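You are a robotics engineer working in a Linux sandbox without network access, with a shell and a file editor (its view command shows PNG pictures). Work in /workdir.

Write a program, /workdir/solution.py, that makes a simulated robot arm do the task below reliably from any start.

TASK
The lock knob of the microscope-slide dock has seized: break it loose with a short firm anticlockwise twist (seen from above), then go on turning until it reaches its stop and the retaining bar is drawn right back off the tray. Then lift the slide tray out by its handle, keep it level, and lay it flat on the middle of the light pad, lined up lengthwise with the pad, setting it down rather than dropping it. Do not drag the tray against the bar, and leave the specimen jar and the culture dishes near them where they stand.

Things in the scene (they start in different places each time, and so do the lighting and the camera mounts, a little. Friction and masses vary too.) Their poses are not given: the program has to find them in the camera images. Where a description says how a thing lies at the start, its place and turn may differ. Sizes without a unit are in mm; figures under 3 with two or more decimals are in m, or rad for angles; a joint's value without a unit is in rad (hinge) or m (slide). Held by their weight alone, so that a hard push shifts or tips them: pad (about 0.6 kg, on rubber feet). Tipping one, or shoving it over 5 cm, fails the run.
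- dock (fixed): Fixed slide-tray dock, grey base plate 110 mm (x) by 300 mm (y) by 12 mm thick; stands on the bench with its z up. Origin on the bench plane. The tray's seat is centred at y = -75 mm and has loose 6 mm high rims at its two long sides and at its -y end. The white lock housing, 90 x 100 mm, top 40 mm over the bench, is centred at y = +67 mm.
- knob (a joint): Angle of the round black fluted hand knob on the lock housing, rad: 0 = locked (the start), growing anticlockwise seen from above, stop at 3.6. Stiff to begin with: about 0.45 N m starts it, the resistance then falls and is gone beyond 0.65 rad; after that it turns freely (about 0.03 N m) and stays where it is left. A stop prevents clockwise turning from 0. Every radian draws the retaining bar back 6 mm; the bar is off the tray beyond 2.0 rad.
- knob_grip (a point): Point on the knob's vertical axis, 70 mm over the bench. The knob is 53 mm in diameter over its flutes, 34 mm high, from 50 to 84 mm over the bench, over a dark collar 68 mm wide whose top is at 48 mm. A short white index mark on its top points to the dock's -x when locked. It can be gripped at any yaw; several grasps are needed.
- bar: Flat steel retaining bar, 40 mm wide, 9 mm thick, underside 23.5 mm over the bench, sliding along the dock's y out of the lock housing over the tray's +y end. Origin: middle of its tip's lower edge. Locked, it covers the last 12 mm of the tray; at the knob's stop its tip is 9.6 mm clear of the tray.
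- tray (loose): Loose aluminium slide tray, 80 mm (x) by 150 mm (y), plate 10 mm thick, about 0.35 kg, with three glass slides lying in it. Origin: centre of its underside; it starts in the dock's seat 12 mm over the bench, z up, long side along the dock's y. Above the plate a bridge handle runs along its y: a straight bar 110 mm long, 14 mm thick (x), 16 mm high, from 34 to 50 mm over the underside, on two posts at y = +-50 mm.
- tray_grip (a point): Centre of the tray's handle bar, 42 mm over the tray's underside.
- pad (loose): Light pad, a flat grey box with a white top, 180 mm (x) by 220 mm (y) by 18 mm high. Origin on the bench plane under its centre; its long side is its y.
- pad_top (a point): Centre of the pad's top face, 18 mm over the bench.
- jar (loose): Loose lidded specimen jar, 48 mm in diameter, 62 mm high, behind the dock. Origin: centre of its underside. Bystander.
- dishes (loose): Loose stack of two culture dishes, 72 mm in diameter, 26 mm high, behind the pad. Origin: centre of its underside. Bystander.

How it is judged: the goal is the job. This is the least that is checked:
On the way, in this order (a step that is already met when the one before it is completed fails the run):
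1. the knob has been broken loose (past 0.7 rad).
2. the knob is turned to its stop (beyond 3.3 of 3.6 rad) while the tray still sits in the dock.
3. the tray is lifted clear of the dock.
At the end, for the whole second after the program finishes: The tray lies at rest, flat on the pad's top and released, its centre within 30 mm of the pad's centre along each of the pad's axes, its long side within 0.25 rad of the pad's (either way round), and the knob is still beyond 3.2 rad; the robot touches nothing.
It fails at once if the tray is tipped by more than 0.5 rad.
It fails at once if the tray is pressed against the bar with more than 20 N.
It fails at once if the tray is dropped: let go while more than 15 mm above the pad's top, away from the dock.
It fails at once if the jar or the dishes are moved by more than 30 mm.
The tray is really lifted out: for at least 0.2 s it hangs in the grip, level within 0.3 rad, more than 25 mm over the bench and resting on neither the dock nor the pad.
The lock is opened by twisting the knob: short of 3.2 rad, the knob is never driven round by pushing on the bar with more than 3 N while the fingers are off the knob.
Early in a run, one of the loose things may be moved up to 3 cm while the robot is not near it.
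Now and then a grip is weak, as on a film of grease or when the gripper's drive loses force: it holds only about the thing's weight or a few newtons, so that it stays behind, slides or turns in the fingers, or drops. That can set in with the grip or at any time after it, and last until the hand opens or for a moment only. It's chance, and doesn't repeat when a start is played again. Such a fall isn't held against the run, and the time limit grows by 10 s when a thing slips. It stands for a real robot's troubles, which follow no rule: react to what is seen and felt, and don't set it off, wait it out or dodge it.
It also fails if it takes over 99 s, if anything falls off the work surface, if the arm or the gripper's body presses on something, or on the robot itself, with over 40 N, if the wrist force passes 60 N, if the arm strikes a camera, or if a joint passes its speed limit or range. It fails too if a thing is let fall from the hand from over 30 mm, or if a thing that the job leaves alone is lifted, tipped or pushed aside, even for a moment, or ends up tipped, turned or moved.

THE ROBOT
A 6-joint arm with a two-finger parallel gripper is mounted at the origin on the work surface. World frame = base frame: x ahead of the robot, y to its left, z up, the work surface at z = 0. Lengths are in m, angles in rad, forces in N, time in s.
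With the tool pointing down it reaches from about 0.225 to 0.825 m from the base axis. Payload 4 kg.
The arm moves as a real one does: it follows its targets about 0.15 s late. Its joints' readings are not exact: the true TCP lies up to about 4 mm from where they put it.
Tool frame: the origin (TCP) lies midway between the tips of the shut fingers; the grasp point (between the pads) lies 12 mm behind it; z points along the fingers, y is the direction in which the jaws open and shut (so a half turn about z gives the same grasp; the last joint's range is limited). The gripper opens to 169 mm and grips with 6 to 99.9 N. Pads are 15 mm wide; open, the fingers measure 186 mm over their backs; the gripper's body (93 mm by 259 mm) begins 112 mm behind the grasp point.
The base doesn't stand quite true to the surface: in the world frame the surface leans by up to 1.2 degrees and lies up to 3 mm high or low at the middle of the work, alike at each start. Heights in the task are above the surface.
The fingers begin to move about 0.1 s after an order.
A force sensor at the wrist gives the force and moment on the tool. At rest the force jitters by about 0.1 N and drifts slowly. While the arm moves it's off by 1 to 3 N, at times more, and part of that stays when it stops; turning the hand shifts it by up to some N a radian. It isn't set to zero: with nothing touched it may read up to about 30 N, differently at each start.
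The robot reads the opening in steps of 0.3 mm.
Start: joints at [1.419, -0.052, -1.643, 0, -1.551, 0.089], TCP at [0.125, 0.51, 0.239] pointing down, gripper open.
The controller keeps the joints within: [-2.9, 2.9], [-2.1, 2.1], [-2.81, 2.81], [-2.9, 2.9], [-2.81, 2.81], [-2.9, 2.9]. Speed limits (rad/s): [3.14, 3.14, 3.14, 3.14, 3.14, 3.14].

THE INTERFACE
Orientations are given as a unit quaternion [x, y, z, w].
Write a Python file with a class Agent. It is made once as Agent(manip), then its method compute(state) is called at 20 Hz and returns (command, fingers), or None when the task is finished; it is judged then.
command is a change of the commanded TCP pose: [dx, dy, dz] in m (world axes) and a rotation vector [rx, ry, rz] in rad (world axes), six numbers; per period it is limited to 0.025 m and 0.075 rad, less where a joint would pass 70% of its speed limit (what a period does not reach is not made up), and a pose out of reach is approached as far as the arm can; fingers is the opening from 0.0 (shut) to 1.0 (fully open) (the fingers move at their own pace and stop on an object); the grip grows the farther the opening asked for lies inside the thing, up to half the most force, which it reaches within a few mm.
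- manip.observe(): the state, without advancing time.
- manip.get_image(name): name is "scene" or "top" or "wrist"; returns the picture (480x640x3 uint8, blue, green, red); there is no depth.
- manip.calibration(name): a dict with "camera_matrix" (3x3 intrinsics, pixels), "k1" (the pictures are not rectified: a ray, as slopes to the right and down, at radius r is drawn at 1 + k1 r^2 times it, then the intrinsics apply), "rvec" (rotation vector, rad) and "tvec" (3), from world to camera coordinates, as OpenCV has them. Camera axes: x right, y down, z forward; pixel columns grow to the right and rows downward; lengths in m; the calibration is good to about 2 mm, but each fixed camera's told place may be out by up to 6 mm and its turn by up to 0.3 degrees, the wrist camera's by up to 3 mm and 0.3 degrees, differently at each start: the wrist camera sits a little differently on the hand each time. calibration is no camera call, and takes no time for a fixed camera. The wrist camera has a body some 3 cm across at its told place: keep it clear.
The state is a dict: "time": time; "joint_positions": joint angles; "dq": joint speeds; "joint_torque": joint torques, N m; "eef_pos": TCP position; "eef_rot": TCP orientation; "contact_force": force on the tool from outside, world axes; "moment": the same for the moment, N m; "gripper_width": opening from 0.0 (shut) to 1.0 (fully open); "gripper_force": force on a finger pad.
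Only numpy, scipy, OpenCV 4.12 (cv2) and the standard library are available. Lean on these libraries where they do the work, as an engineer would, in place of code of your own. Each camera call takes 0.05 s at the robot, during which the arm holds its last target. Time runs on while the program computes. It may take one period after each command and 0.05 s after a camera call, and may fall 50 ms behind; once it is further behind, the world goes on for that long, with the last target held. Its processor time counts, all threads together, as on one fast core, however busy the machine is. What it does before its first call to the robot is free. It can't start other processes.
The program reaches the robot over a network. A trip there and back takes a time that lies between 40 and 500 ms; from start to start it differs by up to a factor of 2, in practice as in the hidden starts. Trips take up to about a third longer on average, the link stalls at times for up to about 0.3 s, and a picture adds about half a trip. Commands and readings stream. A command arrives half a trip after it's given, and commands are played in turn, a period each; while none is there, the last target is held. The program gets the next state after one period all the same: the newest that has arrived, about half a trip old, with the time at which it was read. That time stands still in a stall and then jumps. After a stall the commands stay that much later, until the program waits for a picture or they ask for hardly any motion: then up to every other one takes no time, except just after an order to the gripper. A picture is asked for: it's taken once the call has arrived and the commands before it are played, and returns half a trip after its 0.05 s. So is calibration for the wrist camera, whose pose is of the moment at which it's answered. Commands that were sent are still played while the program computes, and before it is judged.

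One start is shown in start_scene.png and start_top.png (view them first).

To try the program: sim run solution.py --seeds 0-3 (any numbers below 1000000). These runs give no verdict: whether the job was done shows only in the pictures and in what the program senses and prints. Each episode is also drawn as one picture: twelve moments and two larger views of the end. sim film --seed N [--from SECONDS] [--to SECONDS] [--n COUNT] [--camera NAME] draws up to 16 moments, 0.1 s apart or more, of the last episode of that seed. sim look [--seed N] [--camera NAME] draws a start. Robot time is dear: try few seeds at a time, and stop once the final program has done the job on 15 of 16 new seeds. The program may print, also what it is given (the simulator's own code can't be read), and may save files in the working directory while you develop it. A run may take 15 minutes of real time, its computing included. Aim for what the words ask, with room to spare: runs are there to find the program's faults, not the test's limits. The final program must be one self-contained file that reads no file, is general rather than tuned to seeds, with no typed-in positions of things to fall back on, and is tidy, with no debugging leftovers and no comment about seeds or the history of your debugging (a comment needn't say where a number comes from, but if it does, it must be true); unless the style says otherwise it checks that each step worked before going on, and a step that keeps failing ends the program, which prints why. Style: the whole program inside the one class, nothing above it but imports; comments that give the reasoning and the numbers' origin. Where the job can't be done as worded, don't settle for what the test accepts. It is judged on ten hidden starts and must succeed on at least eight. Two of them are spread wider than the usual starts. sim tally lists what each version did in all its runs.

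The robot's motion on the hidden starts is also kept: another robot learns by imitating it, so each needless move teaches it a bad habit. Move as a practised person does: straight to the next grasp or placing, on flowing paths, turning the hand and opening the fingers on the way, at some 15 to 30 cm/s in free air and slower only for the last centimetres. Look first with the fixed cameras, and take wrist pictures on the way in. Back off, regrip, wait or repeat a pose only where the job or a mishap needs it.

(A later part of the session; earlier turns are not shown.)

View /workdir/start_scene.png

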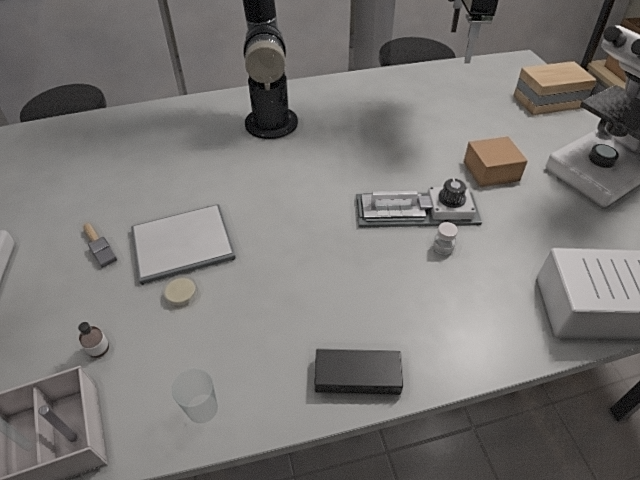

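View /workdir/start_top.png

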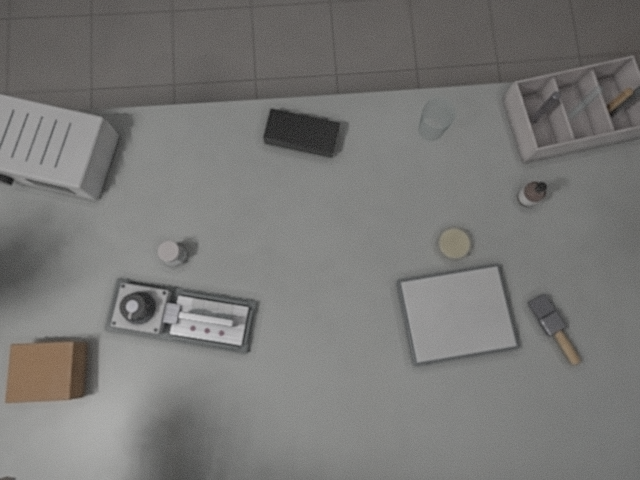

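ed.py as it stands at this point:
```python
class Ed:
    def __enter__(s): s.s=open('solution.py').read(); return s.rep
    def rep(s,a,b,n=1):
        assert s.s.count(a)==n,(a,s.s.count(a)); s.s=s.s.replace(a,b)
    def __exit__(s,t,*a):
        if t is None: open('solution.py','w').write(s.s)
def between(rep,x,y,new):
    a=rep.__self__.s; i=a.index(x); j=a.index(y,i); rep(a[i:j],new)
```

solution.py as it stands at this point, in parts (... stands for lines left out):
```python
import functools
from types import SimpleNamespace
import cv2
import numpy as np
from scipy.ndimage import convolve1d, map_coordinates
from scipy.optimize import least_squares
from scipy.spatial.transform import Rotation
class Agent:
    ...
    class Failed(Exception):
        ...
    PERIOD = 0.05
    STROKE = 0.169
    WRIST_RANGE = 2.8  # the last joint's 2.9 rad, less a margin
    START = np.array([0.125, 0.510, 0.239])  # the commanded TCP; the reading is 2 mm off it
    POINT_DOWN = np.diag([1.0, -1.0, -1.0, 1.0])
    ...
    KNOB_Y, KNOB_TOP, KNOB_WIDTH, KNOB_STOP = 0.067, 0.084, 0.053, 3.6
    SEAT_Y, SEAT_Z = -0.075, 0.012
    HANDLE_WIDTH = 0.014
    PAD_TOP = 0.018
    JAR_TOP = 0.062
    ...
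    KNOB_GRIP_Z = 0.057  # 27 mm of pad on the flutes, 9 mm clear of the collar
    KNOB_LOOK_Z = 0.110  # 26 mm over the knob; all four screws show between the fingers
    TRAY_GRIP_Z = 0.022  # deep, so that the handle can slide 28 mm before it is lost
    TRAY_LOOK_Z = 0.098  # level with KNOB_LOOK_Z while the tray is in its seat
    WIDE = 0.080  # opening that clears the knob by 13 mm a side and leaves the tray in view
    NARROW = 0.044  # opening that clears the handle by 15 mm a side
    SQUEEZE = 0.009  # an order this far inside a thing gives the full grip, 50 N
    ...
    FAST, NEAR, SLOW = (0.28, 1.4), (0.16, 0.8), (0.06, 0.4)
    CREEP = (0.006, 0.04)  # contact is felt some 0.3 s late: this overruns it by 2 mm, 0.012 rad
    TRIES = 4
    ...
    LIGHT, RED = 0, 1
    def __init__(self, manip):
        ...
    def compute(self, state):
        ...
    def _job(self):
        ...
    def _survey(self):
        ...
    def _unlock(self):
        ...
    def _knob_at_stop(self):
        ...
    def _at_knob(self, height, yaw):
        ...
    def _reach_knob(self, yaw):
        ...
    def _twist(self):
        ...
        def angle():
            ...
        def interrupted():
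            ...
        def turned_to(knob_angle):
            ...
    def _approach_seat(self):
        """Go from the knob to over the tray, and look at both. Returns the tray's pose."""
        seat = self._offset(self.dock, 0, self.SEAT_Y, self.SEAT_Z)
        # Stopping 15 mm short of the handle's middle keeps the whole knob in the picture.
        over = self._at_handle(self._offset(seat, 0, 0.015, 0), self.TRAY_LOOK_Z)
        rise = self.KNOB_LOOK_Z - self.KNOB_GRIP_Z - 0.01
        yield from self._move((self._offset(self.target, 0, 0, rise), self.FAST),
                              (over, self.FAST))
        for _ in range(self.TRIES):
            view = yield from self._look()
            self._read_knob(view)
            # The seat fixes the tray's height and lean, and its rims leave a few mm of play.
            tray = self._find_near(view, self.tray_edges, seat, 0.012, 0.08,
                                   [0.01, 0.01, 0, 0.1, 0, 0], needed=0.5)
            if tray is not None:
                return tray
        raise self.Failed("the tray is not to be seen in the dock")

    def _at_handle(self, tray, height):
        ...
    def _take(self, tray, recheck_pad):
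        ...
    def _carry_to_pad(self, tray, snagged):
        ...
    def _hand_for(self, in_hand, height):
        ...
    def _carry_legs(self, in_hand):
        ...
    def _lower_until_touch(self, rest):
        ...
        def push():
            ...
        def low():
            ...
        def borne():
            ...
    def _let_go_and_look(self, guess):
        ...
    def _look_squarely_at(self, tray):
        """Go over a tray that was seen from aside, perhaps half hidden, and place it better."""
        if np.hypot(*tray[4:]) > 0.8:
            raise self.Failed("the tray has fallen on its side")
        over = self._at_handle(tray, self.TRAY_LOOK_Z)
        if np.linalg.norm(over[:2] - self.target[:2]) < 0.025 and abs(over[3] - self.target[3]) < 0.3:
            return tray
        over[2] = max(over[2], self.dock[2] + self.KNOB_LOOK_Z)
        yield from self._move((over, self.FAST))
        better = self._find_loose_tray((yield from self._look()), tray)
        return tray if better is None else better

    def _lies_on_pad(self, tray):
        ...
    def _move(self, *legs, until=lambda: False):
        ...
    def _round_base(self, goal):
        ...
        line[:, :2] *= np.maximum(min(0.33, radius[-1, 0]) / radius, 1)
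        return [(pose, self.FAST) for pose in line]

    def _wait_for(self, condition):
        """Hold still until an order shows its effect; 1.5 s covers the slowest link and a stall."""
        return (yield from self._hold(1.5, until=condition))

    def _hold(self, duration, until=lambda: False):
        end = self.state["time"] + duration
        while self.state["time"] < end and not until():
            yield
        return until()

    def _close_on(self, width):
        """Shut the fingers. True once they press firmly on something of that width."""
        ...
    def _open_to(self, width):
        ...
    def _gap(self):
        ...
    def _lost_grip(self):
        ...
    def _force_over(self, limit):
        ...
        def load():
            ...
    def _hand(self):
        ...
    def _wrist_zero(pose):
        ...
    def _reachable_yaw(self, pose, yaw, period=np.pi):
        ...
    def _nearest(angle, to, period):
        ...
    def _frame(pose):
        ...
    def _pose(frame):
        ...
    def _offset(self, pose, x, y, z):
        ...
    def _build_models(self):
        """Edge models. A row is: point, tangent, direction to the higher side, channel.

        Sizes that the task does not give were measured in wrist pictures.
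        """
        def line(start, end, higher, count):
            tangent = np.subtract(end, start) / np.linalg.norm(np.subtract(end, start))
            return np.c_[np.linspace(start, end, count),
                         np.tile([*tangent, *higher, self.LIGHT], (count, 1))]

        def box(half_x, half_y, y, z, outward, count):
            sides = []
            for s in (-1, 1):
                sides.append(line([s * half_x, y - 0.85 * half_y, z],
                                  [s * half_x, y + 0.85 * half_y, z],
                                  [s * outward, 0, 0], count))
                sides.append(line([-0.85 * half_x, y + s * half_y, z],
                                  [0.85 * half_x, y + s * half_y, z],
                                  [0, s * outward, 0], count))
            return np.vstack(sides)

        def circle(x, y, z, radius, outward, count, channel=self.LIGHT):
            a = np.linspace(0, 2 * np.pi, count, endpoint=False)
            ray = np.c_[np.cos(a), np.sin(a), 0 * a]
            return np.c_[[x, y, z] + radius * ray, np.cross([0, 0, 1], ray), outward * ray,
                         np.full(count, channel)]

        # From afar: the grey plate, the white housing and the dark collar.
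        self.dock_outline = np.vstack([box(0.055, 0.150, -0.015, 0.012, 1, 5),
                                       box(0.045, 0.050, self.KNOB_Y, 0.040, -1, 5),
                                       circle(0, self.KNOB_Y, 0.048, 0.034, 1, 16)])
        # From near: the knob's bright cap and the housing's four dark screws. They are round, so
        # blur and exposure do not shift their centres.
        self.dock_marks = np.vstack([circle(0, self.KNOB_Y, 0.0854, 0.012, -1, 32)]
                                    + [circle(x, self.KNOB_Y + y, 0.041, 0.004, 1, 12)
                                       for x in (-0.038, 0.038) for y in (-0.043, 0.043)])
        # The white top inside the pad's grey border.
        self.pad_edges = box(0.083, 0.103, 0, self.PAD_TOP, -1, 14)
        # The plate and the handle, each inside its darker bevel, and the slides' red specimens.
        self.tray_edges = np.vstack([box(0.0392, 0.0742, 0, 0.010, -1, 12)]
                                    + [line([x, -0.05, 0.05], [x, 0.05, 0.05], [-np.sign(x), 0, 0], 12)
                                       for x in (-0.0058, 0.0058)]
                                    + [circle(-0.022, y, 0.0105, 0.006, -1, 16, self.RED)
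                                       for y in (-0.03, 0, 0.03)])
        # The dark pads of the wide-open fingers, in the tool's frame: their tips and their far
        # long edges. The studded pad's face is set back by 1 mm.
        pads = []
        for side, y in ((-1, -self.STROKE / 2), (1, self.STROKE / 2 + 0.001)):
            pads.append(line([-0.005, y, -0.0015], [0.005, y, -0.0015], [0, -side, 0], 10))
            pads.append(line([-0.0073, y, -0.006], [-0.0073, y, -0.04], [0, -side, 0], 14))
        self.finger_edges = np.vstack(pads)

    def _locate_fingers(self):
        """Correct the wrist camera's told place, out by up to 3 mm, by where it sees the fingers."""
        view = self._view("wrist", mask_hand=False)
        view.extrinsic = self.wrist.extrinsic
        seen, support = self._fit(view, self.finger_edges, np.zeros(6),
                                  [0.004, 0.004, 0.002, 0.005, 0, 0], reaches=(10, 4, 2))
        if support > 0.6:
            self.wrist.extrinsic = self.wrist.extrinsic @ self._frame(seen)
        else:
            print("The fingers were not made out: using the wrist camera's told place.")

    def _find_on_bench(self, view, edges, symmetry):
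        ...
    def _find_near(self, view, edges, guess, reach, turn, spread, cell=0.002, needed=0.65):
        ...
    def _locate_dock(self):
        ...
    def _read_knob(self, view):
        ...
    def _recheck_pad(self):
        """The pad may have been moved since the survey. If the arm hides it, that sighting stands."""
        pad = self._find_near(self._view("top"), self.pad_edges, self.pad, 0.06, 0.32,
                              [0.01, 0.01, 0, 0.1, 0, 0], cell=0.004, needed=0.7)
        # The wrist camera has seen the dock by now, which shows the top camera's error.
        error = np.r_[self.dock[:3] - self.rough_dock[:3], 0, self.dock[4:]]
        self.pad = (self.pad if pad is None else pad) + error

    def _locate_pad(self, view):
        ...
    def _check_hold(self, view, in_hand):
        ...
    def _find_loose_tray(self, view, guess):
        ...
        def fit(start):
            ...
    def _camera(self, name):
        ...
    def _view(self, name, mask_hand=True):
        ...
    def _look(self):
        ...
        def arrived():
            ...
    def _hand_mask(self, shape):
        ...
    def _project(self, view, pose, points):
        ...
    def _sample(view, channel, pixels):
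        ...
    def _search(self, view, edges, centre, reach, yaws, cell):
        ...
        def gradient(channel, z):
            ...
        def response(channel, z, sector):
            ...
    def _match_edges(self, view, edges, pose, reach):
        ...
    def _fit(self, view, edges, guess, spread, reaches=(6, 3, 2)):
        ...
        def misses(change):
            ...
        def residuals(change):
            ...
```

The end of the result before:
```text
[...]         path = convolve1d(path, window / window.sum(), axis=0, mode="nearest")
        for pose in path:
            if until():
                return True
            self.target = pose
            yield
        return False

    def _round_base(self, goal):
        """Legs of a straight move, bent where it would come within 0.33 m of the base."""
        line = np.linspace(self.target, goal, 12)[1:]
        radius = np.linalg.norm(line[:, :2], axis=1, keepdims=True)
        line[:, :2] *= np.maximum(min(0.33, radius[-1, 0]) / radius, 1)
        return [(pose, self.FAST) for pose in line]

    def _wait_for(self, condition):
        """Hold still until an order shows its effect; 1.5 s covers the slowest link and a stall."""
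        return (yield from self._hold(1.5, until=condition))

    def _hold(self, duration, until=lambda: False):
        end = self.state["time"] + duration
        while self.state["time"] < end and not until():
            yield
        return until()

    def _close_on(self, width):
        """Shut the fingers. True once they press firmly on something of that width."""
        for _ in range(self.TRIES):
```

```bash
cd /workdir; python3 - <<'E'
from ed import *
with Ed() as rep:
    rep('''        if np.linalg.norm(over[:2] - self.target[:2]) < 0.025 and abs(over[3] - self.target[3]) < 0.3:
''','''        aside = over - self.target
        if np.linalg.norm(aside[:2]) < 0.025 and abs(aside[3]) < 0.3:
''')
    rep('''needed=0.5)
            if tray is not None:''','''needed=0.5)
            if tray is None:
                tray = self._find_loose_tray(view, seat)
            if tray is not None:''')
    between(rep,"        self.tray_edges = np.vstack","        # The dark pads",'''        self.tray_edges = np.vstack(
            [box(0.0392, 0.0742, 0, 0.010, -1, 12)]
            + [line([x, -0.05, 0.05], [x, 0.05, 0.05], [-np.sign(x), 0, 0], 12)
               for x in (-0.0058, 0.0058)]
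            + [circle(-0.022, y, 0.0105, 0.006, -1, 16, self.RED) for y in (-0.03, 0, 0.03)])
''')
    rep('"""Correct the wrist camera\'s told place, out by up to 3 mm, by where it sees the fingers."""','"""Correct the wrist camera\'s told place, up to 3 mm out, by where it sees the fingers."""')
    rep('"""The pad may have been moved since the survey. If the arm hides it, that sighting stands."""','"""The pad may have been moved since the survey, which stands if the arm now hides it."""')
    rep('''    def _hold(self, duration, until=lambda: False):
''','''    def _hold(self, duration, until=lambda: False):
        """Hold still for `duration`. True if `until` ended the wait."""
''')
E
awk 'length>100{print FILENAME": "FNR}' solution.py; sed -n 400,800p solution.py; sim run solution.py --seeds 1000-1007 | tee fin1.txt
```

```text
        return until()

    def _close_on(self, width):
        """Shut the fingers. True once they press firmly on something of that width."""
        for _ in range(self.TRIES):
            self.opening = width - self.SQUEEZE
            if not (yield from self._wait_for(lambda: self._gap() < width + 0.002)):
                return False
            firm = yield from self._hold(0.25, until=lambda: self.state["gripper_force"] > 25)
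            if self._gap() < width - 0.004:
                return False
            if firm:
                return True
            print("The grip is weak: taking a fresh one.")
            yield from self._open_to(width + 0.016)
            yield from self._wait_for(lambda: self._gap() > width + 0.012)
        return False

    def _open_to(self, width):
        """Open the fingers; returns as soon as they are off what they held."""
        free = min(self._gap() + 0.003, width - 0.003)
        self.opening = width
        if not (yield from self._wait_for(lambda: self._gap() > free)):
            raise self.Failed("the fingers do not open")

    def _gap(self):
        return self.state["gripper_width"] * self.STROKE

    def _lost_grip(self):
        return self._gap() < self.HANDLE_WIDTH - 0.004

    def _force_over(self, limit):
        """A test for the load on the fingers growing by `limit` N from what it is now."""
        # The sideways readings wander by up to 20 N as the hand turns. The moment that a sideways
        # force makes at the sensor, about 0.22 m up, tells it ten times better.
        def load():
            to_tool = Rotation.from_quat(self.state["eef_rot"]).inv()
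            force, moment = to_tool.apply([self.state["contact_force"], self.state["moment"]])
            return np.r_[moment[:2] / 0.22, force[2]]

        idle = load()
        return lambda: np.linalg.norm(load() - idle) > limit

    def _hand(self):
        """The hand's pose as last read, with its yaw unwrapped like the last joint's angle."""
        frame = np.eye(4)
        frame[:3, :3] = Rotation.from_quat(self.state["eef_rot"]).as_matrix()
        frame[:3, 3] = self.state["eef_pos"]
        pose = self._pose(frame @ self.POINT_DOWN)
        joints = self.state["joint_positions"]
        pose[3] = self._nearest(pose[3], joints[0] - joints[5], 2 * np.pi)
        return pose

    @staticmethod
    def _wrist_zero(pose):
        """The hand's yaw at `pose` with the last joint at 0: the first joint's angle there."""
        # At the start pose the first joint is 0.089 rad ahead of the TCP's bearing, at 0.525 m.
        return np.arctan2(pose[1], pose[0]) + 0.047 / np.hypot(pose[0], pose[1])

    def _reachable_yaw(self, pose, yaw, period=np.pi):
        """Of the yaws equivalent to `yaw`, the nearest that the last joint can reach at `pose`."""
        options = self._nearest(yaw, self.target[3], period) + period * np.arange(-2, 3)
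        beyond = np.abs(options - self._wrist_zero(pose)) > self.WRIST_RANGE
        return options[np.argmin(np.abs(options - self.target[3]) + 100 * beyond)]

    # ------------------------------------------------------------------ poses

    @staticmethod
    def _nearest(angle, to, period):
        return angle + period * np.round((to - angle) / period)

    @staticmethod
    def _frame(pose):
        frame = np.eye(4)
        frame[:3, :3] = (cv2.Rodrigues(np.array([pose[4], pose[5], 0.0]))[0]
                         @ cv2.Rodrigues(np.array([0.0, 0.0, pose[3]]))[0])
        frame[:3, 3] = pose[:3]
        return frame

    @staticmethod
    def _pose(frame):
        lean = Rotation.align_vectors([frame[:3, 2]], [[0, 0, 1]])[0]
        heading = lean.inv().apply(frame[:3, 0])
        return np.r_[frame[:3, 3], np.arctan2(heading[1], heading[0]), lean.as_rotvec()[:2]]

    def _offset(self, pose, x, y, z):
        """`pose` shifted along its own axes."""
        return np.r_[(self._frame(pose) @ [x, y, z, 1])[:3], pose[3:]]

    # ------------------------------------------------------------------ finding the things

    def _build_models(self):
        """Edge models. A row is: point, tangent, direction to the higher side, channel.

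        Sizes that the task does not give were measured in wrist pictures.
        """
        def line(start, end, higher, count):
            tangent = np.subtract(end, start) / np.linalg.norm(np.subtract(end, start))
            return np.c_[np.linspace(start, end, count),
                         np.tile([*tangent, *higher, self.LIGHT], (count, 1))]

        def box(half_x, half_y, y, z, outward, count):
            sides = []
            for s in (-1, 1):
                sides.append(line([s * half_x, y - 0.85 * half_y, z],
                                  [s * half_x, y + 0.85 * half_y, z],
                                  [s * outward, 0, 0], count))
                sides.append(line([-0.85 * half_x, y + s * half_y, z],
                                  [0.85 * half_x, y + s * half_y, z],
                                  [0, s * outward, 0], count))
            return np.vstack(sides)

        def circle(x, y, z, radius, outward, count, channel=self.LIGHT):
            a = np.linspace(0, 2 * np.pi, count, endpoint=False)
            ray = np.c_[np.cos(a), np.sin(a), 0 * a]
            return np.c_[[x, y, z] + radius * ray, np.cross([0, 0, 1], ray), outward * ray,
                         np.full(count, channel)]

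        # From afar: the grey plate, the white housing and the dark collar.
        self.dock_outline = np.vstack([box(0.055, 0.150, -0.015, 0.012, 1, 5),
                                       box(0.045, 0.050, self.KNOB_Y, 0.040, -1, 5),
                                       circle(0, self.KNOB_Y, 0.048, 0.034, 1, 16)])
        # From near: the knob's bright cap and the housing's four dark screws. They are round, so
        # blur and exposure do not shift their centres.
        self.dock_marks = np.vstack([circle(0, self.KNOB_Y, 0.0854, 0.012, -1, 32)]
                                    + [circle(x, self.KNOB_Y + y, 0.041, 0.004, 1, 12)
                                       for x in (-0.038, 0.038) for y in (-0.043, 0.043)])
        # The white top inside the pad's grey border.
        self.pad_edges = box(0.083, 0.103, 0, self.PAD_TOP, -1, 14)
        # The plate and the handle, each inside its darker bevel, and the slides' red specimens.
        self.tray_edges = np.vstack(
            [box(0.0392, 0.0742, 0, 0.010, -1, 12)]
            + [line([x, -0.05, 0.05], [x, 0.05, 0.05], [-np.sign(x), 0, 0], 12)
               for x in (-0.0058, 0.0058)]
            + [circle(-0.022, y, 0.0105, 0.006, -1, 16, self.RED) for y in (-0.03, 0, 0.03)])
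        # The dark pads of the wide-open fingers, in the tool's frame: their tips and their far
        # long edges. The studded pad's face is set back by 1 mm.
        pads = []
        for side, y in ((-1, -self.STROKE / 2), (1, self.STROKE / 2 + 0.001)):
            pads.append(line([-0.005, y, -0.0015], [0.005, y, -0.0015], [0, -side, 0], 10))
            pads.append(line([-0.0073, y, -0.006], [-0.0073, y, -0.04], [0, -side, 0], 14))
        self.finger_edges = np.vstack(pads)

    def _locate_fingers(self):
        """Correct the wrist camera's told place, up to 3 mm out, by where it sees the fingers."""
        view = self._view("wrist", mask_hand=False)
        view.extrinsic = self.wrist.extrinsic
        seen, support = self._fit(view, self.finger_edges, np.zeros(6),
                                  [0.004, 0.004, 0.002, 0.005, 0, 0], reaches=(10, 4, 2))
        if support > 0.6:
            self.wrist.extrinsic = self.wrist.extrinsic @ self._frame(seen)
        else:
            print("The fingers were not made out: using the wrist camera's told place.")

    def _find_on_bench(self, view, edges, symmetry):
        """Search all the bench within the arm's reach."""
        pose = self._search(view, edges, [0.52, 0, 0], (0.30, 0.58),
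                            np.arange(-symmetry / 2, symmetry / 2, 0.07), cell=0.004)
        pose, support = self._fit(view, edges, pose, [0.01, 0.01, 0, 0.1, 0, 0])
        return pose if support > 0.55 else None

    def _find_near(self, view, edges, guess, reach, turn, spread, cell=0.002, needed=0.65):
        """Search within `reach` and `turn` of `guess`, then fit."""
        pose = self._search(view, edges, guess, (reach, reach),
                            guess[3] + np.arange(-turn, turn + 1e-6, 0.04), cell)
        pose, support = self._fit(view, edges, np.r_[pose[:4], guess[4:]], spread)
        return pose if support > needed else None

    def _locate_dock(self):
        """Place the dock exactly, and read the knob, from over the knob."""
        for _ in range(self.TRIES):
            view = yield from self._look()
            # The top camera's told place and turn allow an error of 12 mm, the arm's 4 mm more.
            dock = self._find_near(view, self.dock_marks, self.dock, 0.03, 0.08,
                                   [0.01, 0.01, 0.005, 0.1, 0.005, 0.005], cell=0.0015)
            if dock is not None:
                self.dock = dock
                if self._read_knob(view):
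                    return
        raise self.Failed("the wrist camera cannot make out the knob")

    def _read_knob(self, view):
        """Set `knob_angle` from the white index mark. False if that is not in view."""
        dock, _ = self._fit(view, self.dock_marks, self.dock, [0.005, 0.005, 0.002, 0.01, 0, 0])
        # The mark runs from the cap's rim, 12 mm out, to the knob's, and points to -x at 0.
        angles = np.arange(-1.0, 2 * np.pi - 1.0, 0.01)
        rays = -np.c_[np.cos(angles), np.sin(angles), 0 * angles]
        points = np.linspace(0.015, 0.021, 5)[:, None, None] * rays + [0, self.KNOB_Y, 0.085]
        light = self._sample(view, self.LIGHT, self._project(view, dock, points)).mean(axis=0)
        if np.isnan(light).all():
            return False
        light = np.nan_to_num(light - np.nanmedian(light))
        if light.max() < 0.2:  # white on black gives about 0.8, half that in a finger's shadow
            return False
        mark = (light > light.max() / 2) & (np.abs(angles - angles[light.argmax()]) < 0.3)
        angle = angles[mark].mean()
        self.knob_angle = 0.0 if angle < 0.06 else min(angle, self.KNOB_STOP)
        return True

    def _recheck_pad(self):
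        """The pad may have been moved since the survey, which stands if the arm now hides it."""
        pad = self._find_near(self._view("top"), self.pad_edges, self.pad, 0.06, 0.32,
                              [0.01, 0.01, 0, 0.1, 0, 0], cell=0.004, needed=0.7)
        # The wrist camera has seen the dock by now, which shows the top camera's error.
        error = np.r_[self.dock[:3] - self.rough_dock[:3], 0, self.dock[4:]]
        self.pad = (self.pad if pad is None else pad) + error

    def _locate_pad(self, view):
        """Place the pad exactly from the part of its outline that shows round the tray."""
        pad = self._find_near(view, self.pad_edges, self.pad, 0.045, 0.2,
                              [0.01, 0.01, 0.005, 0.1, 0.002, 0.002], cell=0.003)
        if pad is not None:
            self.pad = pad

    def _check_hold(self, view, in_hand):
        """The tray's frame in the hand: as gripped, unless it is seen to have slid or swung."""
        # Poses here are relative to the tray as gripped. Between the flat pads it can only slide
        # and swing about its x, which it does about the handle, 42 mm up.
        held = SimpleNamespace(**vars(view))
        held.extrinsic = view.extrinsic @ self._frame(self._hand()) @ in_hand
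        spread = [0.003, 0.01, 0.02, 0.02, 0.1, 0]
        shift, support = self._fit(held, self.tray_edges, np.zeros(6), spread)
        if support < 0.65 or abs(shift[2]) > 0.004 or abs(shift[4]) > 0.05:
            shift, support = max(
                (self._fit(held, self.tray_edges, [0, 0.042 * swing, -slide, 0, swing, 0], spread)
                 for slide in (0.002, 0.012, 0.022) for swing in (0, -0.15, 0.15)),
                key=lambda fit: fit[1])
        # One picture gives the height to some 2 mm and the swing to some 0.03 rad.
        if support < 0.5 or (np.abs(shift[1:3]).max() < 0.004 and abs(shift[4]) < 0.05):
            return in_hand
        print("The tray has shifted in the fingers: allowing for it.")
        return in_hand @ self._frame(shift)

    def _find_loose_tray(self, view, guess):
        """Find the tray near `guess`, though it may have fallen and lie across an edge."""
        def fit(start):
            return self._fit(view, self.tray_edges, start, [0.02, 0.02, 0.02, 0.2, 0.1, 0.1],
                             reaches=(8, 4, 2, 2))

        tray, support = fit(guess)
        if support > 0.65 and (np.abs(tray - guess) < [0.008] * 3 + [0.05] * 3).all():
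            return tray
        # A short fall does not turn it by much more than a radian.
        found = self._search(view, self.tray_edges, np.r_[guess[:2], self.dock[2] + self.SEAT_Z],
                             (0.15, 0.15), guess[3] + np.arange(-1.3, 1.3, 0.05), cell=0.002)
        leans = [(0, 0)] + [(size * np.cos(a), size * np.sin(a)) for size in (0.15, 0.3)
                            for a in found[3] + np.arange(4) * np.pi / 2]
        fits = [(tray, support)] + [fit(np.r_[found[:4], lean]) for lean in leans]
        # Its many parallel edges allow false, slanted matches, so a slant has to earn its place.
        tray, support = max(fits, key=lambda fit: fit[1] - 0.2 * np.hypot(*fit[0][4:]))
        return tray if support > 0.5 else None

    # ------------------------------------------------------------------ pictures

    def _camera(self, name):
        told = self.manip.calibration(name)
        self.state = self.manip.observe()
        extrinsic = np.eye(4)
        extrinsic[:3, :3] = cv2.Rodrigues(np.asarray(told["rvec"], float))[0]
        extrinsic[:3, 3] = np.ravel(told["tvec"])
        # `tolerance`, in pixels, is how far an edge may lie from its model. The fixed cameras run
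        # neighbouring edges together, and are used before the bench's height is known.
        return SimpleNamespace(matrix=np.asarray(told["camera_matrix"], float), k1=told["k1"],
                               extrinsic=extrinsic, tolerance=1.3 if name == "wrist" else 2.2)

    def _view(self, name, mask_hand=True):
        """A picture's two channels with its camera. What the hand hides is NaN."""
        picture = cv2.GaussianBlur(self.manip.get_image(name).astype(np.float32), (0, 0), 0.8)
        self.state = self.manip.observe()
        grey = cv2.cvtColor(picture, cv2.COLOR_BGR2GRAY)
        level = cv2.blur(grey, (61, 61)) + 10  # the 10 keeps noise in the black parts small
        if name == "wrist":
            view = SimpleNamespace(**vars(self.wrist))
            if mask_hand:
                level[self._hand_mask(level.shape)] = np.nan
            tool = self._frame(self._hand()) @ self.POINT_DOWN
            view.extrinsic = self.wrist.extrinsic @ np.linalg.inv(tool)
        else:
            view = self._camera(name)
        view.channels = [grey / level, (picture[..., 2] - picture[..., 1]) / level]
        return view

    def _look(self):
        """A wrist picture, once the arm has all but arrived."""
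        # The picture follows the reading by a trip, in which the last 5 mm shrink to under 1.
        def arrived():
            error = self._hand() - self.target
            return np.linalg.norm(error[:3]) < 0.005 and abs(error[3]) < 0.03

        if not (yield from self._wait_for(arrived)):
            # The controller has cut some command short: count on from where the arm is.
            self.target = self.sent = self._hand()
        return self._view("wrist")

    def _hand_mask(self, shape):
        """The wrist picture's pixels that show the hand, as measured in such pictures."""
        mask = np.zeros(shape, np.uint8)
        mask[355:] = 1  # the gripper's body
        for side in (-1, 1):
            # Each finger is a thin blade on a thicker root: half width, thickness, extent in z.
            for half, thick, extent in ((0.008, 0.009, (0, -0.075)), (0.010, 0.016, (-0.07, -0.1))):
                corners = np.array([[x, side * (self._gap() / 2 + y), z]
                                    for x in (-half, half) for y in (0, thick) for z in extent])
                pixels = self._project(self.wrist, np.zeros(6), corners)
                cv2.fillConvexPoly(mask, cv2.convexHull(pixels.round().astype(np.int32)), 1)
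        return mask > 0

    def _project(self, view, pose, points):
        to_camera = view.extrinsic @ self._frame(pose)
        rays = points @ to_camera[:3, :3].T + to_camera[:3, 3]
        slopes = rays[..., :2] / rays[..., 2:]
        slopes *= 1 + view.k1 * (slopes ** 2).sum(axis=-1, keepdims=True)
        return slopes @ view.matrix[:2, :2].T + view.matrix[:2, 2]

    @staticmethod
    def _sample(view, channel, pixels):
        return map_coordinates(view.channels[channel], [pixels[..., 1], pixels[..., 0]],
                               order=1, cval=np.nan)

    def _search(self, view, edges, centre, reach, yaws, cell):
        """The level pose, on a grid about `centre`, at which the picture's edges best match.

        The picture is redrawn as a plan at each height in the model, which removes the parallax.
        A pose's score is then a sum of shifted maps of how well each cell shows such an edge.
        """
        span = np.round(np.divide(reach, cell)).astype(int)
        border = int(np.linalg.norm(edges[:, :2], axis=1).max() / cell) + 2
        corner = np.asarray(centre[:2]) - (span + border) * cell
        size = 2 * (span + border) + 1
        sectors = 24

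        @functools.cache
        def gradient(channel, z):
            # Drawn twice as finely and then halved, so that thin edges are not skipped.
            plan = [[cell / 2, 0, corner[0]], [0, cell / 2, corner[1]], [0, 0, centre[2] + z],
                    [0, 0, 1]]
            maps = cv2.initUndistortRectifyMap(
                view.matrix, np.array([view.k1, 0, 0, 0]), np.linalg.inv(view.extrinsic[:3] @ plan),
                np.eye(3), (2 * int(size[0]), 2 * int(size[1])), cv2.CV_32FC1)
            flat = cv2.pyrDown(cv2.remap(view.channels[channel], *maps, cv2.INTER_LINEAR,
                                         borderValue=np.nan))
            gx, gy = (np.nan_to_num(cv2.Sobel(flat, -1, i, 1 - i, scale=0.25)) for i in (1, 0))
            # Scaled so that all edges much stronger than 0.1 count alike.
            scale = np.sqrt(gx * gx + gy * gy + 0.1 ** 2)
            return gx / scale, gy / scale

        @functools.cache
        def response(channel, z, sector):
            gx, gy = gradient(channel, z)
            a = 2 * np.pi * sector / sectors
            along = np.maximum(cv2.addWeighted(gx, np.cos(a), gy, np.sin(a), 0), 0)
            return np.square(np.square(along))

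        best = (-1.0, None)
        for yaw in yaws:
            turn = self._frame([0, 0, 0, yaw, 0, 0])[:2, :2]
            shifts = np.round(edges[:, :2] @ turn.T / cell).astype(int) + border
            facing = np.round((np.arctan2(edges[:, 7], edges[:, 6]) + yaw) * sectors / (2 * np.pi))
            score = np.zeros(2 * span[::-1] + 1, np.float32)
            rows, columns = score.shape
            for (i, j), sector, (z, channel) in zip(shifts.tolist(), (facing % sectors).tolist(),
                                                    edges[:, [2, 9]].tolist()):
                score += response(int(channel), z, sector)[j:j + rows, i:i + columns]
            _, peak, _, place = cv2.minMaxLoc(score)
            if peak > best[0]:
                best = peak, np.r_[centre[:2] + (place - span) * cell, centre[2], yaw, 0, 0]
        return best[1]

    def _match_edges(self, view, edges, pose, reach):
        """For each model point, the picture's edge within `reach` pixels across it.

        Returns the edge's pixel, the normal, how clear it is (0 to 1) and whether it is in view.
        """
        pixels = self._project(view, pose, edges[:, :3])
        along, higher = (self._project(view, pose, edges[:, :3] + 1e-3 * edges[:, k:k + 3]) - pixels
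                         for k in (3, 6))
        normals = along[:, ::-1] * [1, -1] / np.linalg.norm(along, axis=1, keepdims=True)
        normals *= np.sign((normals * higher).sum(axis=1, keepdims=True))
        offsets = np.arange(-reach - 1, reach + 1.1, 0.5)
        scan = pixels[:, None] + offsets[:, None] * normals[:, None]
        profile = np.where(edges[:, 9:10] == self.RED, self._sample(view, self.RED, scan),
                           self._sample(view, self.LIGHT, scan))
        visible = np.isfinite(profile[:, len(offsets) // 2])
        slope, offsets = np.nan_to_num(profile[:, 2:] - profile[:, :-2]), offsets[1:-1]
        # Of the slope's peaks, the nearer ones are preferred; a parabola gives the sub-pixel place.
        before, here, after = slope[:, :-2], slope[:, 1:-1], slope[:, 2:]
        merit = here * ((here >= before) & (here >= after)) * np.exp(-(offsets[1:-1] / reach) ** 2)
        pick = np.arange(len(edges)), merit.argmax(axis=1)
        bend = np.minimum((before - 2 * here + after)[pick], -1e-6)
        shift = offsets[1:-1][pick[1]] + 0.25 * (before - after)[pick] / bend
        # Noise and brushed metal give slopes of up to 0.02 a pixel, true edges 0.04 and more.
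        weights = np.clip(here[pick] / 0.04 - 0.3, 0, 1) * (visible & (merit[pick] > 0))
        return pixels + shift[:, None] * normals, normals, weights, visible

    def _fit(self, view, edges, guess, spread, reaches=(6, 3, 2)):
        """Fit a model to the picture; `spread` is how far each part of `guess` may be out.

        Returns the pose and the share of the model's visible points that lie on an edge.
        """
        guess, spread, change = np.asarray(guess, float), np.asarray(spread), np.zeros(6)

seed 1000: ran (18.51 s, 0.15 s of it while the program computed)
  peaks (forces smoothed over 0.04 s; joint_speed as a share of its limit): {'wrist_N': 11.37, 'joint_speed': 0.55}
  printed:
    Done: the tray lies on the middle of the pad.
seed 1001: ran (18.27 s, 0.24 s of it while the program computed)
  peaks (forces smoothed over 0.04 s; joint_speed as a share of its limit): {'wrist_N': 13.96, 'joint_speed': 0.57}
  printed:
    Done: the tray lies on the middle of the pad.
seed 1002: ran (19.82 s, 0.16 s of it while the program computed)
  peaks (forces smoothed over 0.04 s; joint_speed as a share of its limit): {'wrist_N': 10.77, 'joint_speed': 0.58}
  printed:
    Done: the tray lies on the middle of the pad.
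seed 1003: ran (21.37 s, 0.33 s of it while the program computed)
  peaks (forces smoothed over 0.04 s; joint_speed as a share of its limit): {'wrist_N': 16.24, 'joint_speed': 0.58}
  printed:
    The tray has slipped out of the fingers.
    The tray is not in its place: taking it again.
    Done: the tray lies on the middle of the pad.
seed 1004: ran (17.09 s, 0.13 s of it while the program computed)
  peaks (forces smoothed over 0.04 s; joint_speed as a share of its limit): {'wrist_N': 14.14, 'joint_speed': 0.56}
  printed:
    Done: the tray lies on the middle of the pad.
seed 1005: ran (16.38 s, 0.16 s of it while the program computed)
  peaks (forces smoothed over 0.04 s; joint_speed as a share of its limit): {'wrist_N': 11.35, 'joint_speed': 0.58}
  printed:
    Done: the tray lies on the middle of the pad.
seed 1006: ran (19.87 s, 0.15 s of it while the program computed)
  peaks (forces smoothed over 0.04 s; joint_speed as a share of its limit): {'wrist_N': 10.89, 'joint_speed': 0.56}
  printed:
    Done: the tray lies on the middle of the pad.
seed 1007: ran (17.83 s, 0.14 s of it while the program computed)
  peaks (forces smoothed over 0.04 s; joint_speed as a share of its limit): {'wrist_N': 11.06, 'joint_speed': 0.56}
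  printed:
    Done: the tray lies on the middle of the pad.
seed 1000 drawn, picture: /workdir/pics/film_33_1000.png
seed 1001 drawn, picture: /workdir/pics/film_33_1001.png
seed 1002 drawn, picture: /workdir/pics/film_33_1002.png
seed 1003 drawn, picture: /workdir/pics/film_33_1003.png
seed 1004 drawn, picture: /workdir/pics/film_33_1004.png
seed 1005 drawn, picture: /workdir/pics/film_33_1005.png
seed 1006 drawn, picture: /workdir/pics/film_33_1006.png
seed 1007 drawn, picture: /workdir/pics/film_33_1007.png
8 run
```

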